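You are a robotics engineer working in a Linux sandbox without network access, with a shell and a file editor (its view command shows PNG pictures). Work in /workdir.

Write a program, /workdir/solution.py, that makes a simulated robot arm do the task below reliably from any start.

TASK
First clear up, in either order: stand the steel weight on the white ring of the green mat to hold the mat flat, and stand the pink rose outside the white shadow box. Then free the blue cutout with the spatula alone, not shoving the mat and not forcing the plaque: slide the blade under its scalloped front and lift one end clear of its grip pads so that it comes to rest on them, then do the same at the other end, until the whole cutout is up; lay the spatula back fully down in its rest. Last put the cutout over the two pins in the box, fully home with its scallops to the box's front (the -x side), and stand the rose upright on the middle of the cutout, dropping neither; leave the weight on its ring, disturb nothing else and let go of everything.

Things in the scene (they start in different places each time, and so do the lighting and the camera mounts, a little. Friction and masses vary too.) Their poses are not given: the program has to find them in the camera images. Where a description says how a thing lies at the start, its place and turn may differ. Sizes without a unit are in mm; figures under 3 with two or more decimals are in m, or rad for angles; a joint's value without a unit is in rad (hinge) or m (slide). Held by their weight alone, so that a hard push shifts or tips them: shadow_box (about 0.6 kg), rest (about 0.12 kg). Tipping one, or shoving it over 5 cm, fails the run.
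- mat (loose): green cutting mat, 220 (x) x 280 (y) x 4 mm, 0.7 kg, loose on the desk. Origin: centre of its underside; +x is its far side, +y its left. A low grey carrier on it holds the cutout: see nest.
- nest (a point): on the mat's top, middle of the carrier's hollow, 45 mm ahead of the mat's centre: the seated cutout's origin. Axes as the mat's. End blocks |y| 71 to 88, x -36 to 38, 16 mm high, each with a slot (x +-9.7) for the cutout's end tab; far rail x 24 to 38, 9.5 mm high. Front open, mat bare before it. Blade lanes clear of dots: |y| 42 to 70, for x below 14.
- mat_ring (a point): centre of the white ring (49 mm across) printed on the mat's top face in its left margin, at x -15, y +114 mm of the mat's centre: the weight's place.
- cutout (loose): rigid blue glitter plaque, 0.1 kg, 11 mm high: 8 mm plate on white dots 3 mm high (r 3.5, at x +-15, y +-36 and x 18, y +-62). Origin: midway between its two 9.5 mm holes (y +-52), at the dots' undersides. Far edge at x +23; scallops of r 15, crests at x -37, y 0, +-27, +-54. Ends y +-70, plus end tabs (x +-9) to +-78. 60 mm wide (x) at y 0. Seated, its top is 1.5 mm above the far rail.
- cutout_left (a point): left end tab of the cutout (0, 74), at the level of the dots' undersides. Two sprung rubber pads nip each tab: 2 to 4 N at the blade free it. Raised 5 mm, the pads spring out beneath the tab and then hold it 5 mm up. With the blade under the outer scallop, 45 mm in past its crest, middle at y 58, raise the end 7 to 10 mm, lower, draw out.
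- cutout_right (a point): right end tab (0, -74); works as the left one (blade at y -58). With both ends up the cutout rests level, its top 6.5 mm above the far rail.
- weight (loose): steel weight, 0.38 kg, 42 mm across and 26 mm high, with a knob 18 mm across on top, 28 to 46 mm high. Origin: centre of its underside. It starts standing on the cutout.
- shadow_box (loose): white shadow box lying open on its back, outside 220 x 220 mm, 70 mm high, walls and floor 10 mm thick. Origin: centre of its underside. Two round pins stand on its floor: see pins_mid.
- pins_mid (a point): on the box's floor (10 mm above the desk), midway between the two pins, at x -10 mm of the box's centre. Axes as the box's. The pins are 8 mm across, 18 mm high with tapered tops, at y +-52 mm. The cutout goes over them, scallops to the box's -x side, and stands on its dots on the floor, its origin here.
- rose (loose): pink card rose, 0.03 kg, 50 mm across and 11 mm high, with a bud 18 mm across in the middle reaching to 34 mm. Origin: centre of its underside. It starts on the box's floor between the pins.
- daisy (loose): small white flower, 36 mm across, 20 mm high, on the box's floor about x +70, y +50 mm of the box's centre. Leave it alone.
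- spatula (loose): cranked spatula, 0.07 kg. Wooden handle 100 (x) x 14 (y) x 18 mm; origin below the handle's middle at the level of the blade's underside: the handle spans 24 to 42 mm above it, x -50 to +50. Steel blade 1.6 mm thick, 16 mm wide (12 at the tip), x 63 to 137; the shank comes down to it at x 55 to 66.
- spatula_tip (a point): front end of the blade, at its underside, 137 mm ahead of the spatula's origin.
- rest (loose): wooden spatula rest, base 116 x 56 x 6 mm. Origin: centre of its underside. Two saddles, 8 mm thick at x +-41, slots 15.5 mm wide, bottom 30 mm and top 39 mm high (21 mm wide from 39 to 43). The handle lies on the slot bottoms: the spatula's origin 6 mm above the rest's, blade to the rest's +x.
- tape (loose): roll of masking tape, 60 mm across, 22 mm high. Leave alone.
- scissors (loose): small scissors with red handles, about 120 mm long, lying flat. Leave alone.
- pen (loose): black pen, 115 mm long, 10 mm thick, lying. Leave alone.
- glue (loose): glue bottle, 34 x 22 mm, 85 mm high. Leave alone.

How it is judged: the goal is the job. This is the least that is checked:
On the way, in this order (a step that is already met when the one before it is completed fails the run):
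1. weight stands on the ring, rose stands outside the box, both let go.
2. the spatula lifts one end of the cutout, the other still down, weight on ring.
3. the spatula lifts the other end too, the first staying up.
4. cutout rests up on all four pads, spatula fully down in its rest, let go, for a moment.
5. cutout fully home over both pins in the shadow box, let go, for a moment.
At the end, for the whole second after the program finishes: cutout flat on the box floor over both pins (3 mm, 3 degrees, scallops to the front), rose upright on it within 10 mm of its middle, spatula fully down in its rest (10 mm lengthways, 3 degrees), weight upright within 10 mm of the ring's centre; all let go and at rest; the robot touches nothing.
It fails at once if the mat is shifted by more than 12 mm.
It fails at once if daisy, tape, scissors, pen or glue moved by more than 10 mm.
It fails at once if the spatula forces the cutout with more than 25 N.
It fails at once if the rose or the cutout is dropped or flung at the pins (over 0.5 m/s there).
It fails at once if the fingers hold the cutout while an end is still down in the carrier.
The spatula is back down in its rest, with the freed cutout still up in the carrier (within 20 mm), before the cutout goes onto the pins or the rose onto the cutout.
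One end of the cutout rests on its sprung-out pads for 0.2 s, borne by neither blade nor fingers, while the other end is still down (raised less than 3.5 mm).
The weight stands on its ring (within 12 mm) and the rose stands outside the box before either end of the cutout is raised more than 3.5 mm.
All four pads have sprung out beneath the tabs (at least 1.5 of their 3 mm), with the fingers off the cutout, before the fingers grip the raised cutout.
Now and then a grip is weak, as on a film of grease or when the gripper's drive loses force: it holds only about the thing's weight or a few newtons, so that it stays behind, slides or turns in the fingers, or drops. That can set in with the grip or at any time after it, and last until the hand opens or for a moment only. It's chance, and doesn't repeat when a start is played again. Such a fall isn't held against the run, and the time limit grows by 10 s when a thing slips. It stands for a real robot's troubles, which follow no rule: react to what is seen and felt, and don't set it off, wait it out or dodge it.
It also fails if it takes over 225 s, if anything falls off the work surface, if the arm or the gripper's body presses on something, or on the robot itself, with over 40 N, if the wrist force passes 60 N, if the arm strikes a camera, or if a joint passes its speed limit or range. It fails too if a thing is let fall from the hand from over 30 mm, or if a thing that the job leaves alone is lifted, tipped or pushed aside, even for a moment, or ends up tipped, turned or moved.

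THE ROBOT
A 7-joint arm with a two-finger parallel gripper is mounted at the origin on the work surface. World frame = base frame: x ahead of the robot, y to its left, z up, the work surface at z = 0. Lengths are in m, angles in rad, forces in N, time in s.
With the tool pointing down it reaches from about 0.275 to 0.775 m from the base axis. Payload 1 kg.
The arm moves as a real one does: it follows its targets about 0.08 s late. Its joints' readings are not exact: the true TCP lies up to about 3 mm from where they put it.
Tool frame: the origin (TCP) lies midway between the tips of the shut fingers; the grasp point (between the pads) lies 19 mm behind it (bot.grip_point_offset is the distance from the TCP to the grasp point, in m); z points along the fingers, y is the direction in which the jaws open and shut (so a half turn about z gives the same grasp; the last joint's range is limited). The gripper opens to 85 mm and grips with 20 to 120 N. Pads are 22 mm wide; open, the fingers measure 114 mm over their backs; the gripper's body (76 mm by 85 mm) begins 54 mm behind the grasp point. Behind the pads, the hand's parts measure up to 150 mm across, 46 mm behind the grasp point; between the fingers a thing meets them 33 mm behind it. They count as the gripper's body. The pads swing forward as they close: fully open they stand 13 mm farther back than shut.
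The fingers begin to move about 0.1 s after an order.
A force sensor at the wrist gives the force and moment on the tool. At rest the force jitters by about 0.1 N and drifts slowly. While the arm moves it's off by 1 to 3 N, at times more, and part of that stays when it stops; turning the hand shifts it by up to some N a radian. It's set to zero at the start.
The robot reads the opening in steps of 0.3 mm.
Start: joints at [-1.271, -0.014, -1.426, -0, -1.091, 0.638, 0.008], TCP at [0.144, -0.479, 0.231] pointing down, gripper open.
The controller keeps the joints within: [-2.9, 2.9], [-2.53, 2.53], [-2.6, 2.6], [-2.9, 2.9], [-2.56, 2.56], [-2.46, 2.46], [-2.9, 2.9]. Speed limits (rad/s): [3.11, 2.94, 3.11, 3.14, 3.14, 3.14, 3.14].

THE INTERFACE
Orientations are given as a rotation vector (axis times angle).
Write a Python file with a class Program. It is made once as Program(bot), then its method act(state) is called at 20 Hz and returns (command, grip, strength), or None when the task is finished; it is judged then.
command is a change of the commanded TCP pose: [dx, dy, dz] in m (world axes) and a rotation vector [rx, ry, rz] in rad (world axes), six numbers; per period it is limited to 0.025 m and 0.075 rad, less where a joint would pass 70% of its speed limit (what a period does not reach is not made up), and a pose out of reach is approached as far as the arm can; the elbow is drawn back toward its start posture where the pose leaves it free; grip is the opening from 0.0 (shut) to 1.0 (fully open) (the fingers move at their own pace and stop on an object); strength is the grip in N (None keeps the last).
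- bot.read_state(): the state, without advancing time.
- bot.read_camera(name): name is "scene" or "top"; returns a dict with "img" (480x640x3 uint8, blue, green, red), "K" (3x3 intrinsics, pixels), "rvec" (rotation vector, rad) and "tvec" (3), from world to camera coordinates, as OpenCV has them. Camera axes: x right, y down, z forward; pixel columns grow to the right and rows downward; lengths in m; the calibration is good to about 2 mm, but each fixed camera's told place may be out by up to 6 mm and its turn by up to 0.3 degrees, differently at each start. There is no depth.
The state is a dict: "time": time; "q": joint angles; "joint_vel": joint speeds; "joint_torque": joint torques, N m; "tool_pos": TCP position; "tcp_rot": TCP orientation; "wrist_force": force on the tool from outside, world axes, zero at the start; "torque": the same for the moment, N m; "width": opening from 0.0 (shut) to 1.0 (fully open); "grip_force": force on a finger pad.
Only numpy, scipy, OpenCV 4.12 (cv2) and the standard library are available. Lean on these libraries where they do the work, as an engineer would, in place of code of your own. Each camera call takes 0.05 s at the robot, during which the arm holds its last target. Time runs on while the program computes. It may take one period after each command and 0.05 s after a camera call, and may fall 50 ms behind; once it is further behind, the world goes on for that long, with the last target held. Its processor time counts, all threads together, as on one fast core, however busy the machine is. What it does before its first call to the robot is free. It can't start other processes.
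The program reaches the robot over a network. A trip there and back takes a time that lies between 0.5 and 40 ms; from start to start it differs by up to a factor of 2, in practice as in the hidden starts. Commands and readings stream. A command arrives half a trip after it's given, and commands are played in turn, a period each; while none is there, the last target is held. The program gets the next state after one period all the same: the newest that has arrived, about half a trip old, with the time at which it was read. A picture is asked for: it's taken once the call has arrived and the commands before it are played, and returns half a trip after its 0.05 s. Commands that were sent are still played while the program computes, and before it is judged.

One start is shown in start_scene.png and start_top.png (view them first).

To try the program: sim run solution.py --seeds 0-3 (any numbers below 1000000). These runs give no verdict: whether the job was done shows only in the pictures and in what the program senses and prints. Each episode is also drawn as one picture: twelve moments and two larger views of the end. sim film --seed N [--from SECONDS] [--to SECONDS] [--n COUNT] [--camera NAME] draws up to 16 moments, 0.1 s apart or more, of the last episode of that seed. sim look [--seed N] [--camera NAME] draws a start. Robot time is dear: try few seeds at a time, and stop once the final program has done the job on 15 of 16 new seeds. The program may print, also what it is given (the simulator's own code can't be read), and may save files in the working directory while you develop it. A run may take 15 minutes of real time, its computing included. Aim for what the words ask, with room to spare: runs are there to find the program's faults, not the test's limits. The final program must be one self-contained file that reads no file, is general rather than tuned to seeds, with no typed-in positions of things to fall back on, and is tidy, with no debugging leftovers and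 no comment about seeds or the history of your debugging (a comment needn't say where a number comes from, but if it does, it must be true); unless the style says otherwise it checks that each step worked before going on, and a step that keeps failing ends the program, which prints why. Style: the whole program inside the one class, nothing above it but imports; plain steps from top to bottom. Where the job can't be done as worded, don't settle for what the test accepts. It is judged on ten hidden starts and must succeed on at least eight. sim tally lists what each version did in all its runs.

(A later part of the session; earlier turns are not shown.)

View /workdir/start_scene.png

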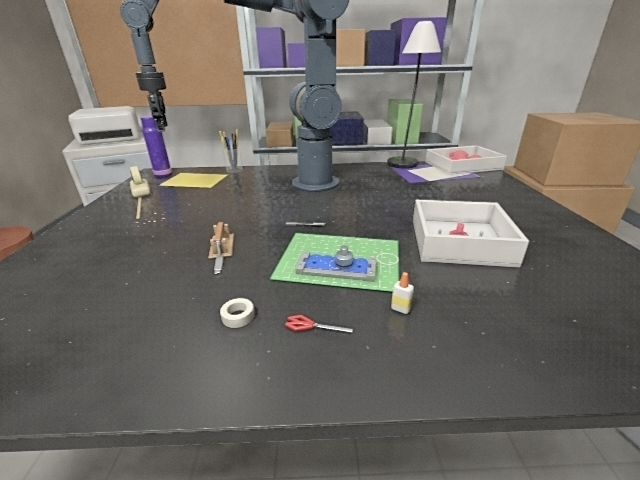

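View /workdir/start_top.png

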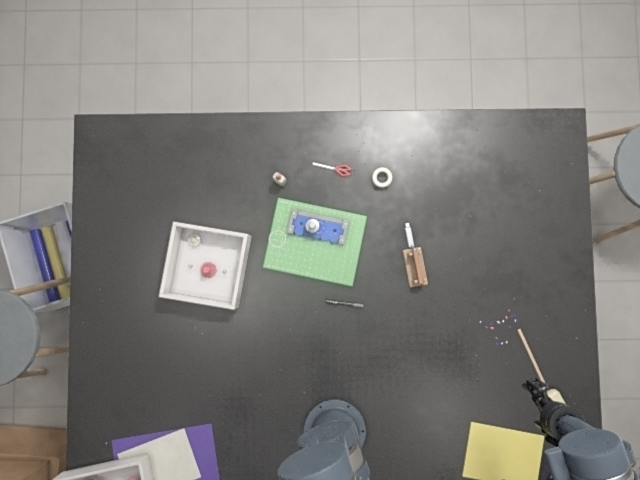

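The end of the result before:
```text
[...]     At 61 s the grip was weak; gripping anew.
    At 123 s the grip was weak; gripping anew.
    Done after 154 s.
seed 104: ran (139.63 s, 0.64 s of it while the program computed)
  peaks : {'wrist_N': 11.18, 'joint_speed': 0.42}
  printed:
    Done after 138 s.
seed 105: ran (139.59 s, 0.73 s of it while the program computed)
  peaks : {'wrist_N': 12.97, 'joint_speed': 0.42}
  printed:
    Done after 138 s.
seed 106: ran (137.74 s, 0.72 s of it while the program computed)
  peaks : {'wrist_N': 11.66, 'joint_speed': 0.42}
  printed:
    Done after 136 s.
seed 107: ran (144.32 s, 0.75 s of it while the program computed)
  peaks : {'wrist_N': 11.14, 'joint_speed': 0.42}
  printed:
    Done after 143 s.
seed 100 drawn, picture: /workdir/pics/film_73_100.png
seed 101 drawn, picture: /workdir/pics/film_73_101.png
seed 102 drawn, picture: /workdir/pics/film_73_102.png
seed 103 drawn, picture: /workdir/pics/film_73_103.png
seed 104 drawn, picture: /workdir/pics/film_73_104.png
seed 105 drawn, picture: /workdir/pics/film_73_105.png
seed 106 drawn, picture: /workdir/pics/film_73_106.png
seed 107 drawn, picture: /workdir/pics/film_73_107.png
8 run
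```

```bash
cd /workdir; cat > dev/ends.py <<'E'
import cv2,glob,sys,numpy as np
T=[]
for s in range(int(sys.argv[1]),int(sys.argv[1])+8):
    im=cv2.imread(sorted(glob.glob(f'pics/film_*_{s}.png'))[-1]); t=np.hstack([im[800:990,110:490],im[830:1020,660:1140]]); cv2.putText(t,str(s),(4,14),0,.5,(0,255,255)); T.append(t)
for k in(0,1): cv2.imwrite(f'pics/z{k+1}.png',cv2.resize(np.vstack(T[4*k:4*k+4]),None,fx=1.9,fy=1.9,interpolation=cv2.INTER_CUBIC))
E
python3 dev/ends.py 100; sim tally | tail -4
```

View /workdir/pics/z1.png

View /workdir/pics/z2.png

```text
version 7, dev/logged.py: 3 runs, on seeds 9-11; peak wrist force 61 N, highest fall 18 mm, largest shift of a thing to be left alone 0 mm
version 8, dev/grab.py: 36 runs, on seeds 12-47; peak wrist force 0 N, highest fall 0 mm, largest shift of a thing to be left alone 0 mm
version 9, dev/logged.py: 4 runs, on seeds 16,19,22,43; peak wrist force 23 N, highest fall 4 mm, largest shift of a thing to be left alone 2 mm
version 10, solution.py as it stands: 8 runs, on seeds 100-107; peak wrist force 16 N, highest fall 0 mm, largest shift of a thing to be left alone 1 mm
```

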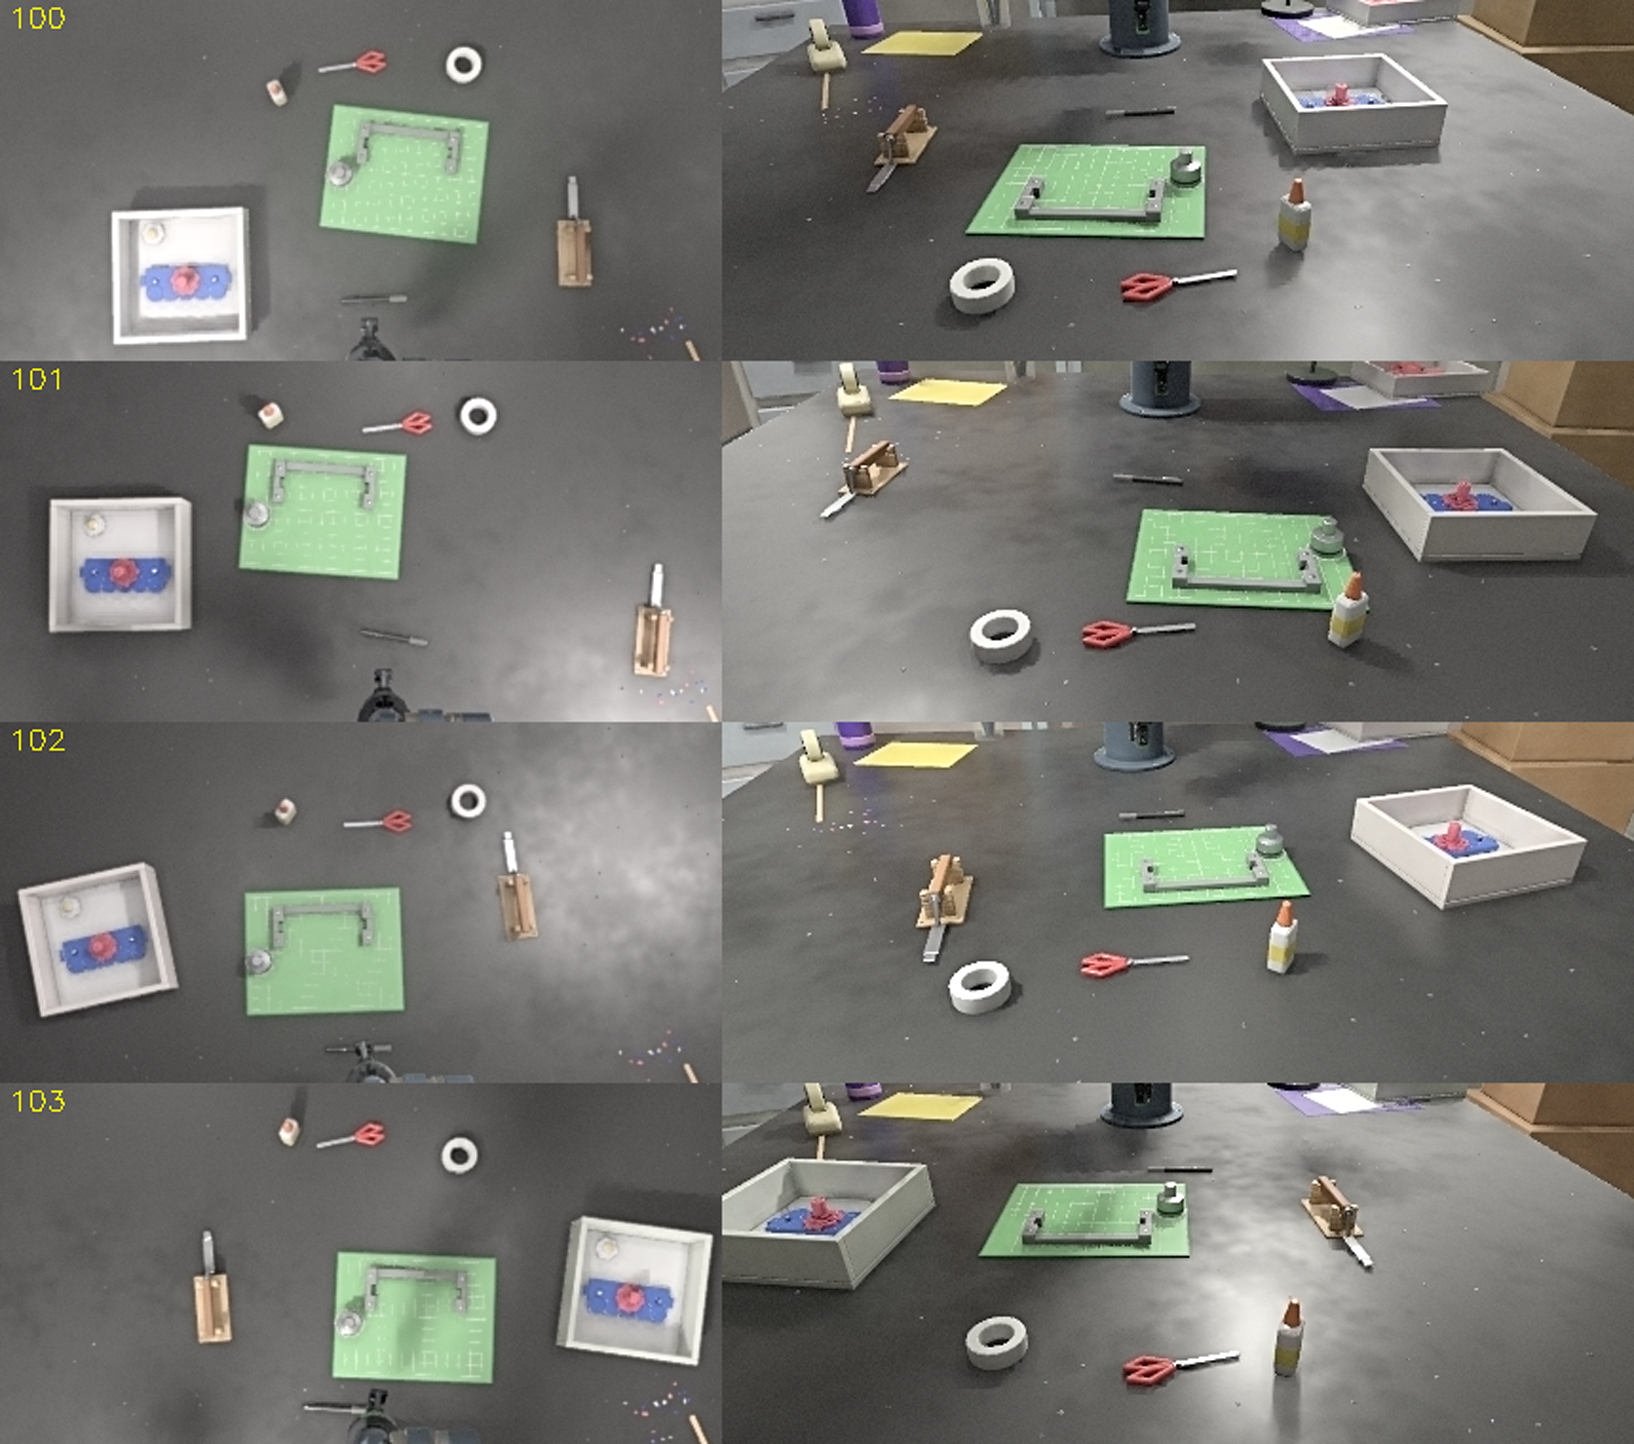

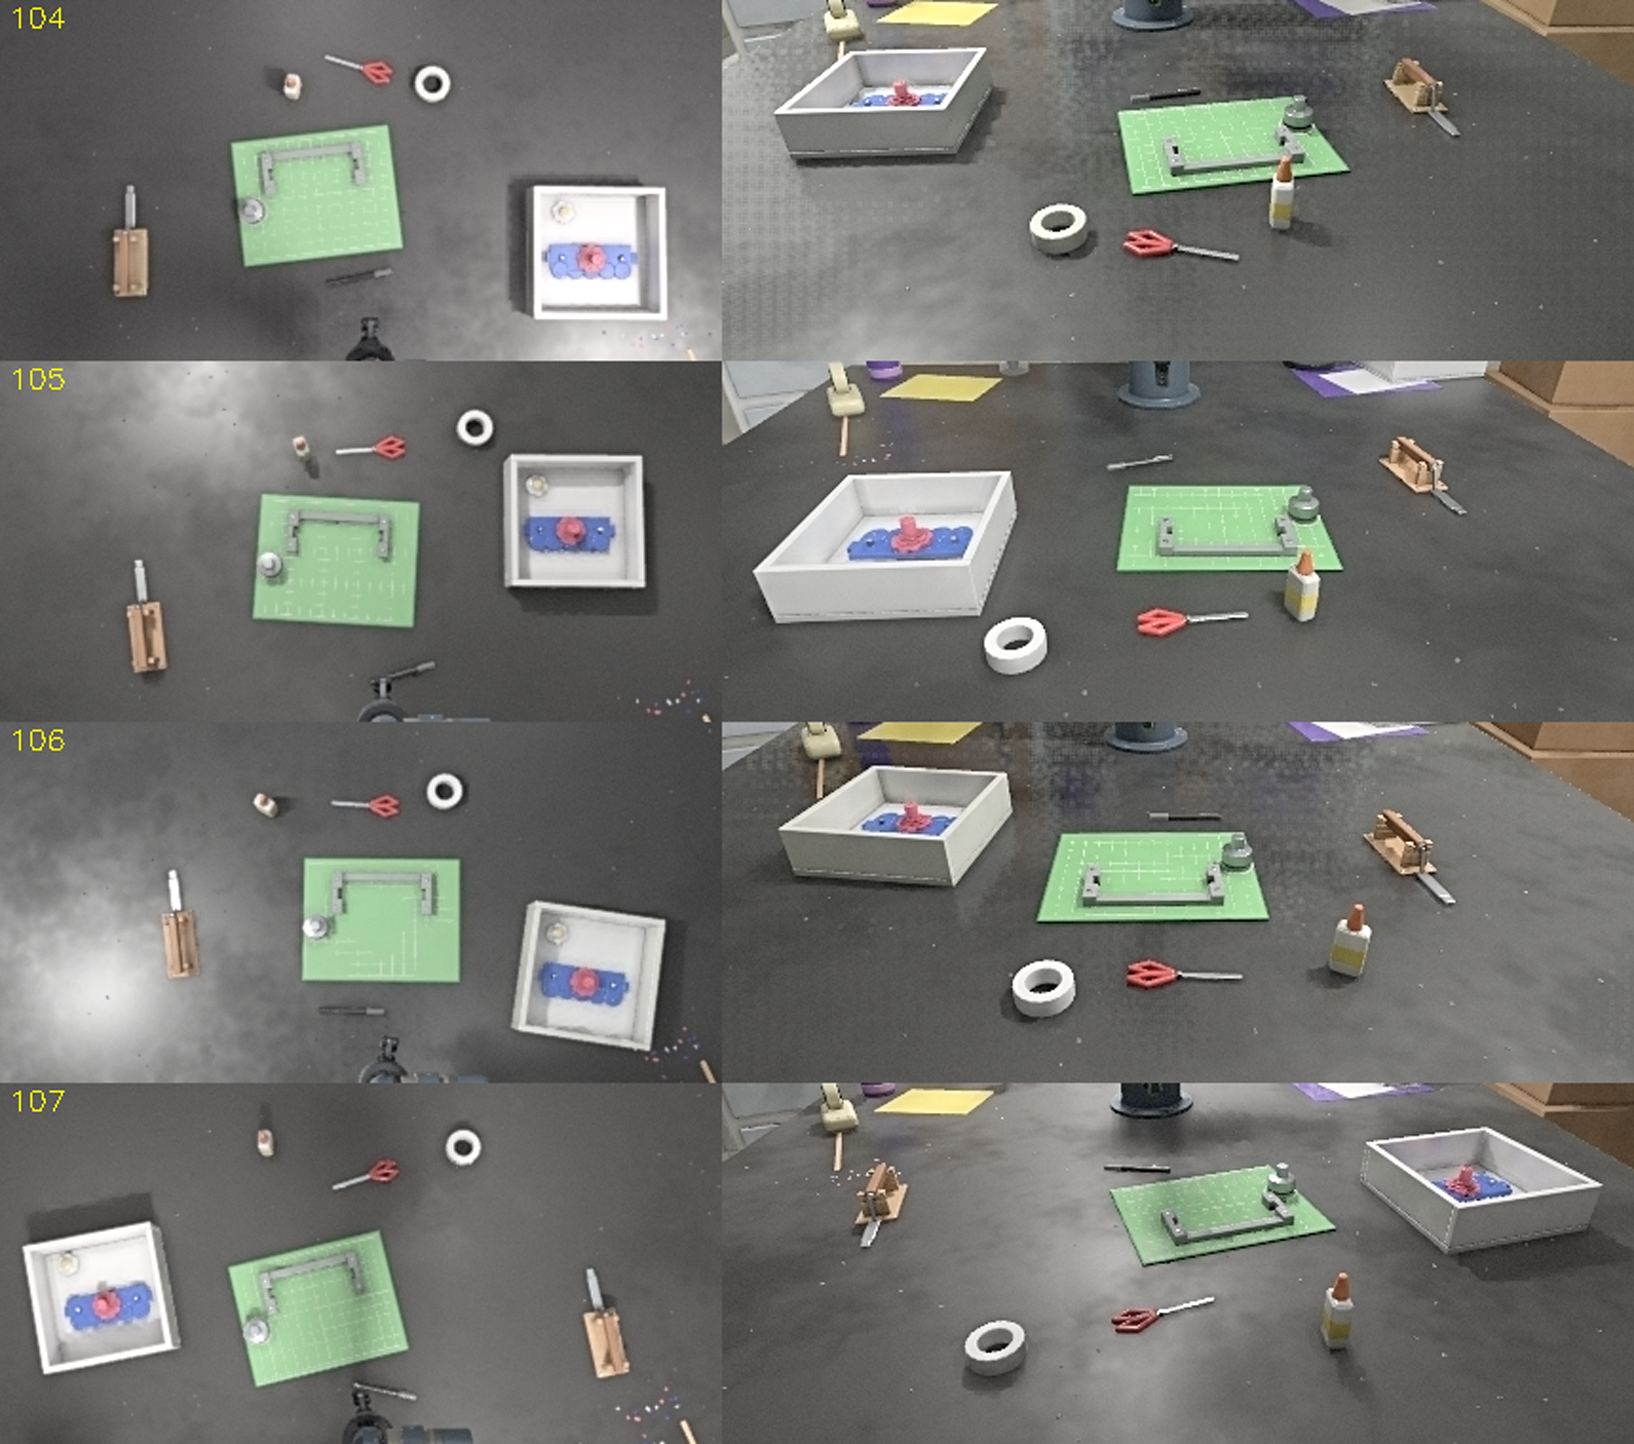

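```bash
cd /workdir; sim tally | tail -1; sim run solution.py --seeds 108-115 | sed 's/(forces smoothed.*limit)//' | tee data/final2.log; python3 dev/ends.py 108; sim tally
```

View /workdir/pics/z1.png

View /workdir/pics/z2.png

```text
version 10, solution.py as it stands: 8 runs, on seeds 100-107; peak wrist force 16 N, highest fall 0 mm, largest shift of a thing to be left alone 1 mm
seed 108: ran (153.6 s, 0.63 s of it while the program computed)
  peaks : {'wrist_N': 9.43, 'joint_speed': 0.42}
  printed:
    At 58 s the grip was weak; gripping anew.
    At 64 s the grip was weak; gripping anew.
    Done after 152 s.
seed 109: ran (146.59 s, 0.6 s of it while the program computed)
  peaks : {'wrist_N': 11.05, 'joint_speed': 0.42}
  printed:
    At 57 s the grip was weak; gripping anew.
    Done after 145 s.
seed 110: ran (150.3 s, 0.64 s of it while the program computed)
  peaks : {'wrist_N': 9.88, 'joint_speed': 0.42}
  printed:
    At 61 s the grip was weak; gripping anew.
    Done after 149 s.
seed 111: ran (143.02 s, 0.73 s of it while the program computed)
  peaks : {'wrist_N': 16.57, 'joint_speed': 0.42}
  printed:
    At 22 s the grip was weak; gripping anew.
    Done after 141 s.
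seed 112: ran (140.98 s, 0.68 s of it while the program computed)
  peaks : {'wrist_N': 11.24, 'joint_speed': 0.42}
  printed:
    Done after 139 s.
seed 113: ran (144.12 s, 0.65 s of it while the program computed)
  peaks : {'wrist_N': 23.79, 'joint_speed': 0.42}
  printed:
    At 56 s the grip was weak; gripping anew.
    Done after 143 s.
seed 114: ran (133.81 s, 0.67 s of it while the program computed)
  peaks : {'wrist_N': 12.15, 'joint_speed': 0.42}
  printed:
    Done after 132 s.
seed 115: ran (142.88 s, 0.49 s of it while the program computed)
  peaks : {'wrist_N': 11.3, 'joint_speed': 0.42}
  printed:
    Done after 141 s.
seed 108 drawn, picture: /workdir/pics/film_81_108.png
seed 109 drawn, picture: /workdir/pics/film_81_109.png
seed 110 drawn, picture: /workdir/pics/film_81_110.png
seed 111 drawn, picture: /workdir/pics/film_81_111.png
seed 112 drawn, picture: /workdir/pics/film_81_112.png
seed 113 drawn, picture: /workdir/pics/film_81_113.png
seed 114 drawn, picture: /workdir/pics/film_81_114.png
seed 115 drawn, picture: /workdir/pics/film_81_115.png
8 run
version 1, dev/grab.py: 12 runs, on seeds 0-11; peak wrist force 0 N, highest fall 0 mm, largest shift of a thing to be left alone 0 mm
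version 2, dev/probe.py: 1 runs, on seeds 4; peak wrist force 26 N, highest fall 0 mm, largest shift of a thing to be left alone 0 mm
version 3, dev/logged.py: 1 runs, on seeds 0; peak wrist force 22 N, highest fall 0 mm, largest shift of a thing to be left alone 0 mm
version 4, dev/logged.py: 2 runs, on seeds 1-2; peak wrist force 17 N, highest fall 0 mm, largest shift of a thing to be left alone 0 mm
version 5, dev/logged.py: 3 runs, on seeds 5-7; peak wrist force 19 N, highest fall 1 mm, largest shift of a thing to be left alone 1 mm
version 6, dev/logged.py: 3 runs, on seeds 7-9; peak wrist force 18 N, highest fall 42 mm, largest shift of a thing to be left alone 6 mm
version 7, dev/logged.py: 3 runs, on seeds 9-11; peak wrist force 61 N, highest fall 18 mm, largest shift of a thing to be left alone 0 mm
version 8, dev/grab.py: 36 runs, on seeds 12-47; peak wrist force 0 N, highest fall 0 mm, largest shift of a thing to be left alone 0 mm
version 9, dev/logged.py: 4 runs, on seeds 16,19,22,43; peak wrist force 23 N, highest fall 4 mm, largest shift of a thing to be left alone 2 mm
version 10, solution.py as it stands: 16 runs, on seeds 100-115; peak wrist force 24 N, highest fall 0 mm, largest shift of a thing to be left alone 2 mm
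```

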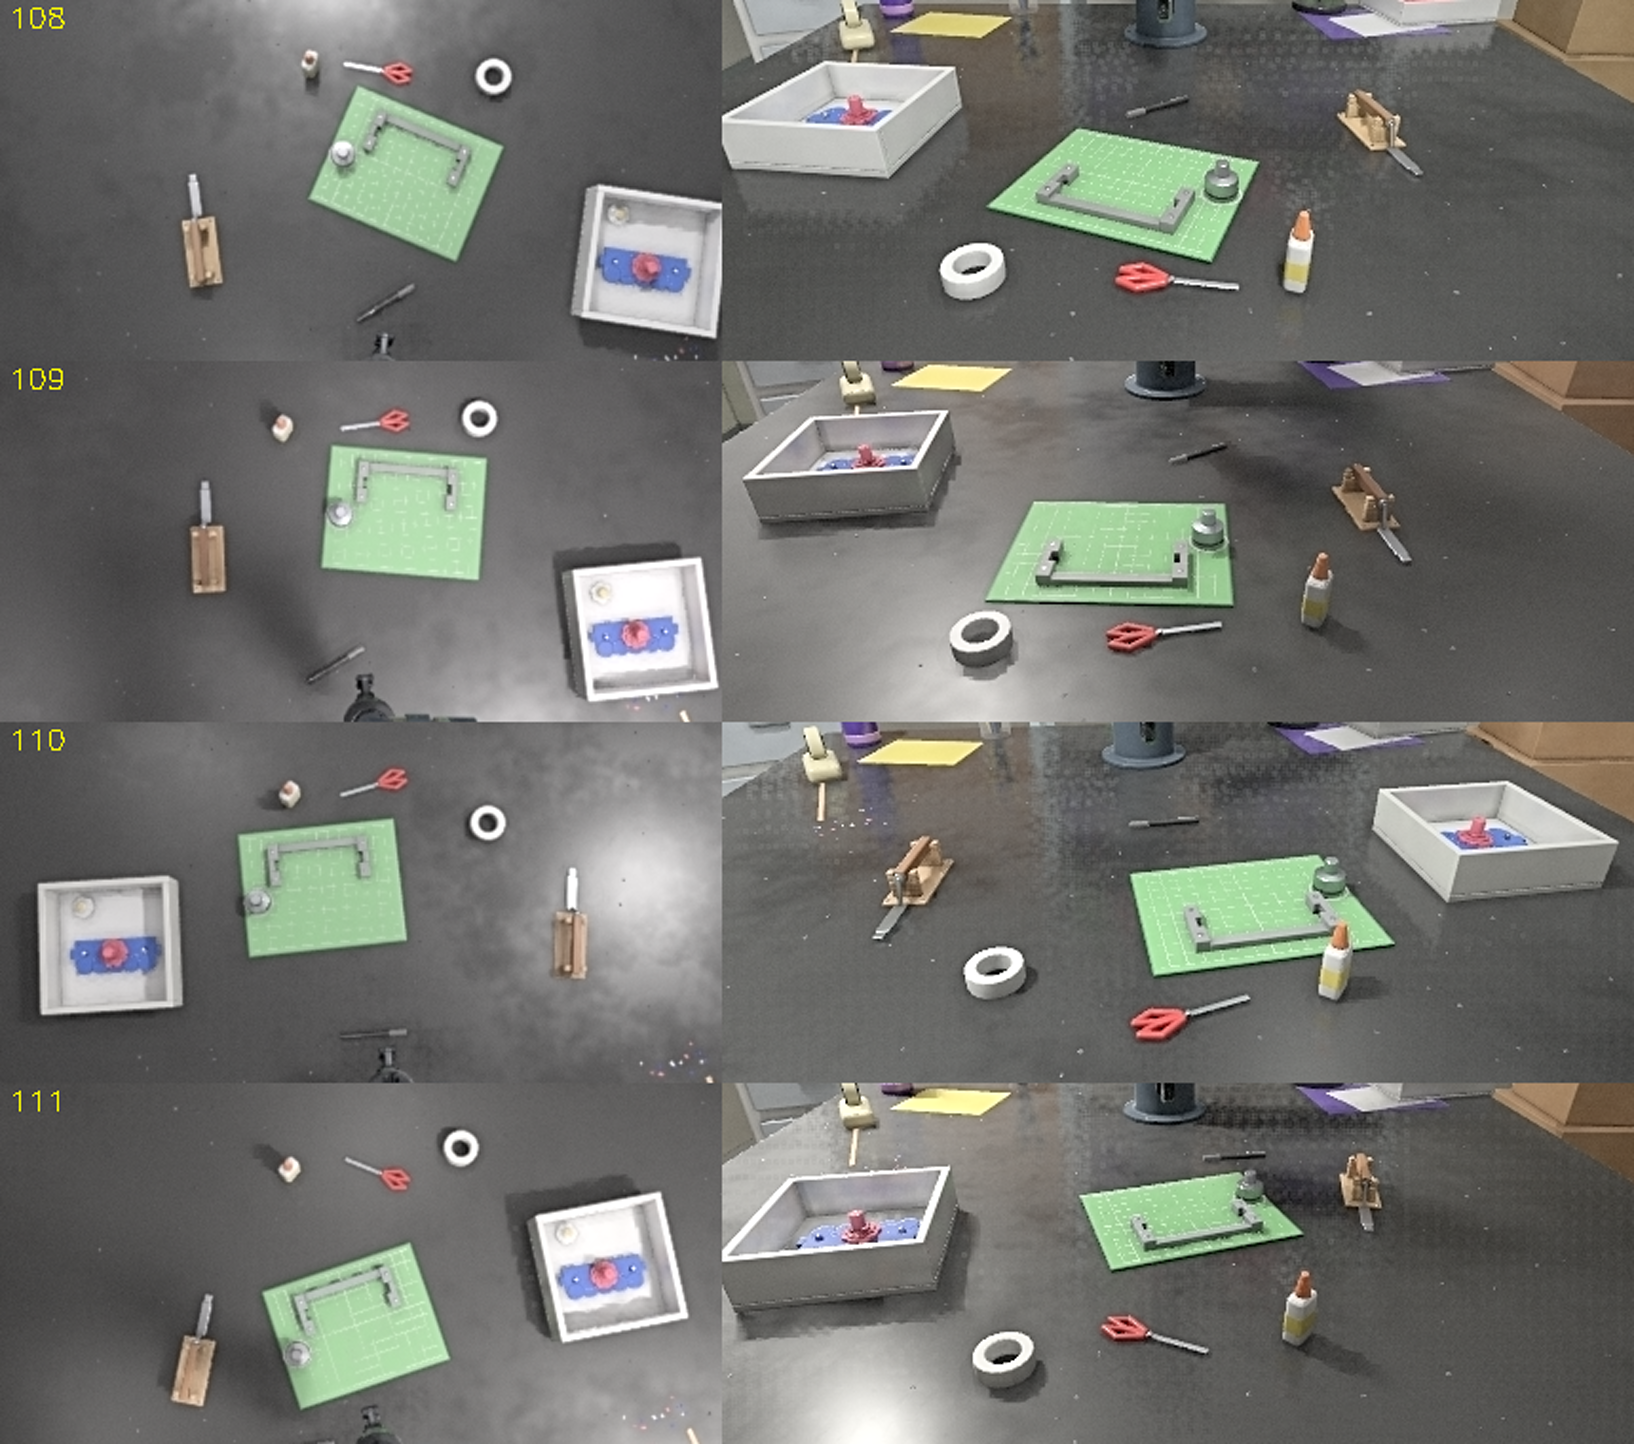

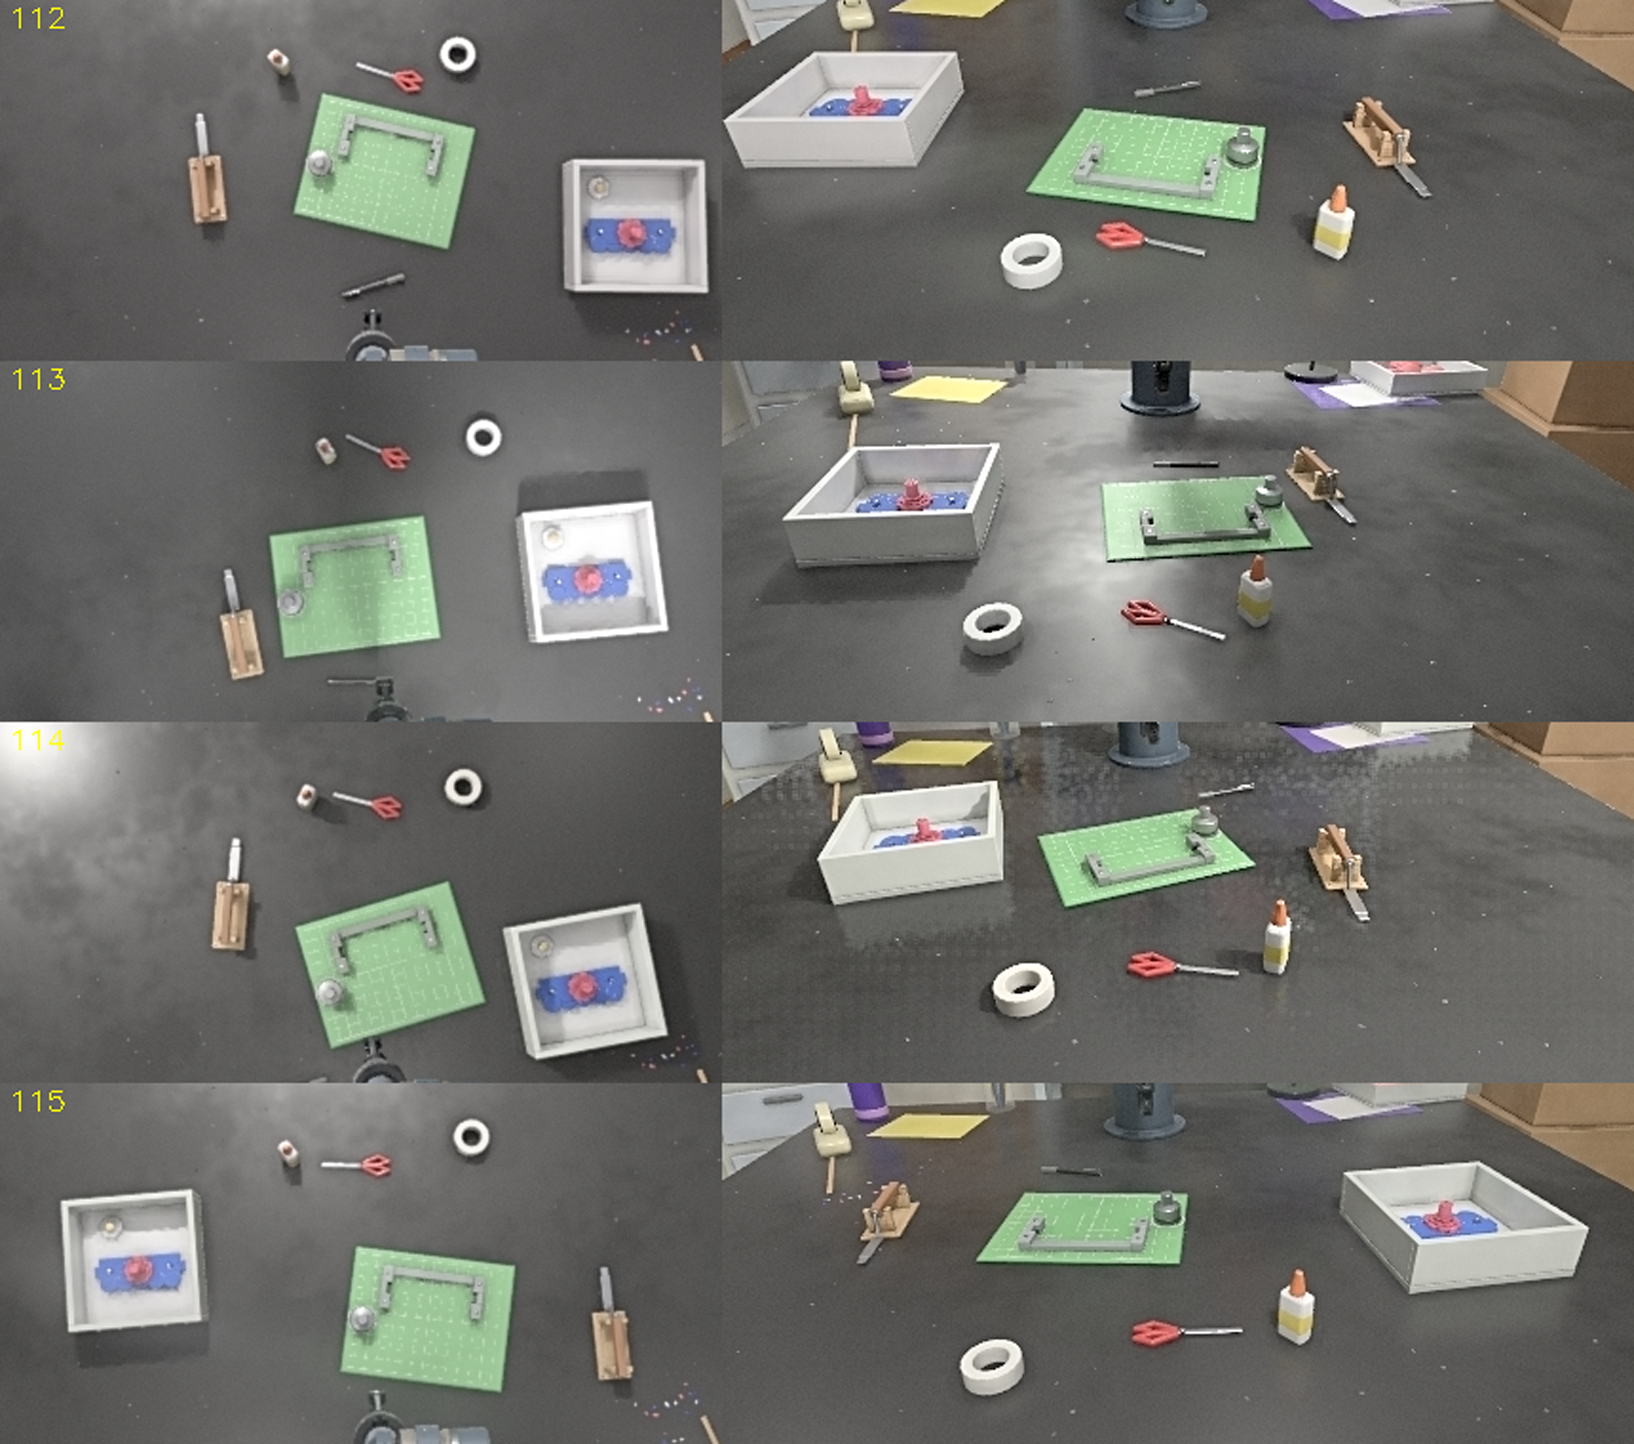

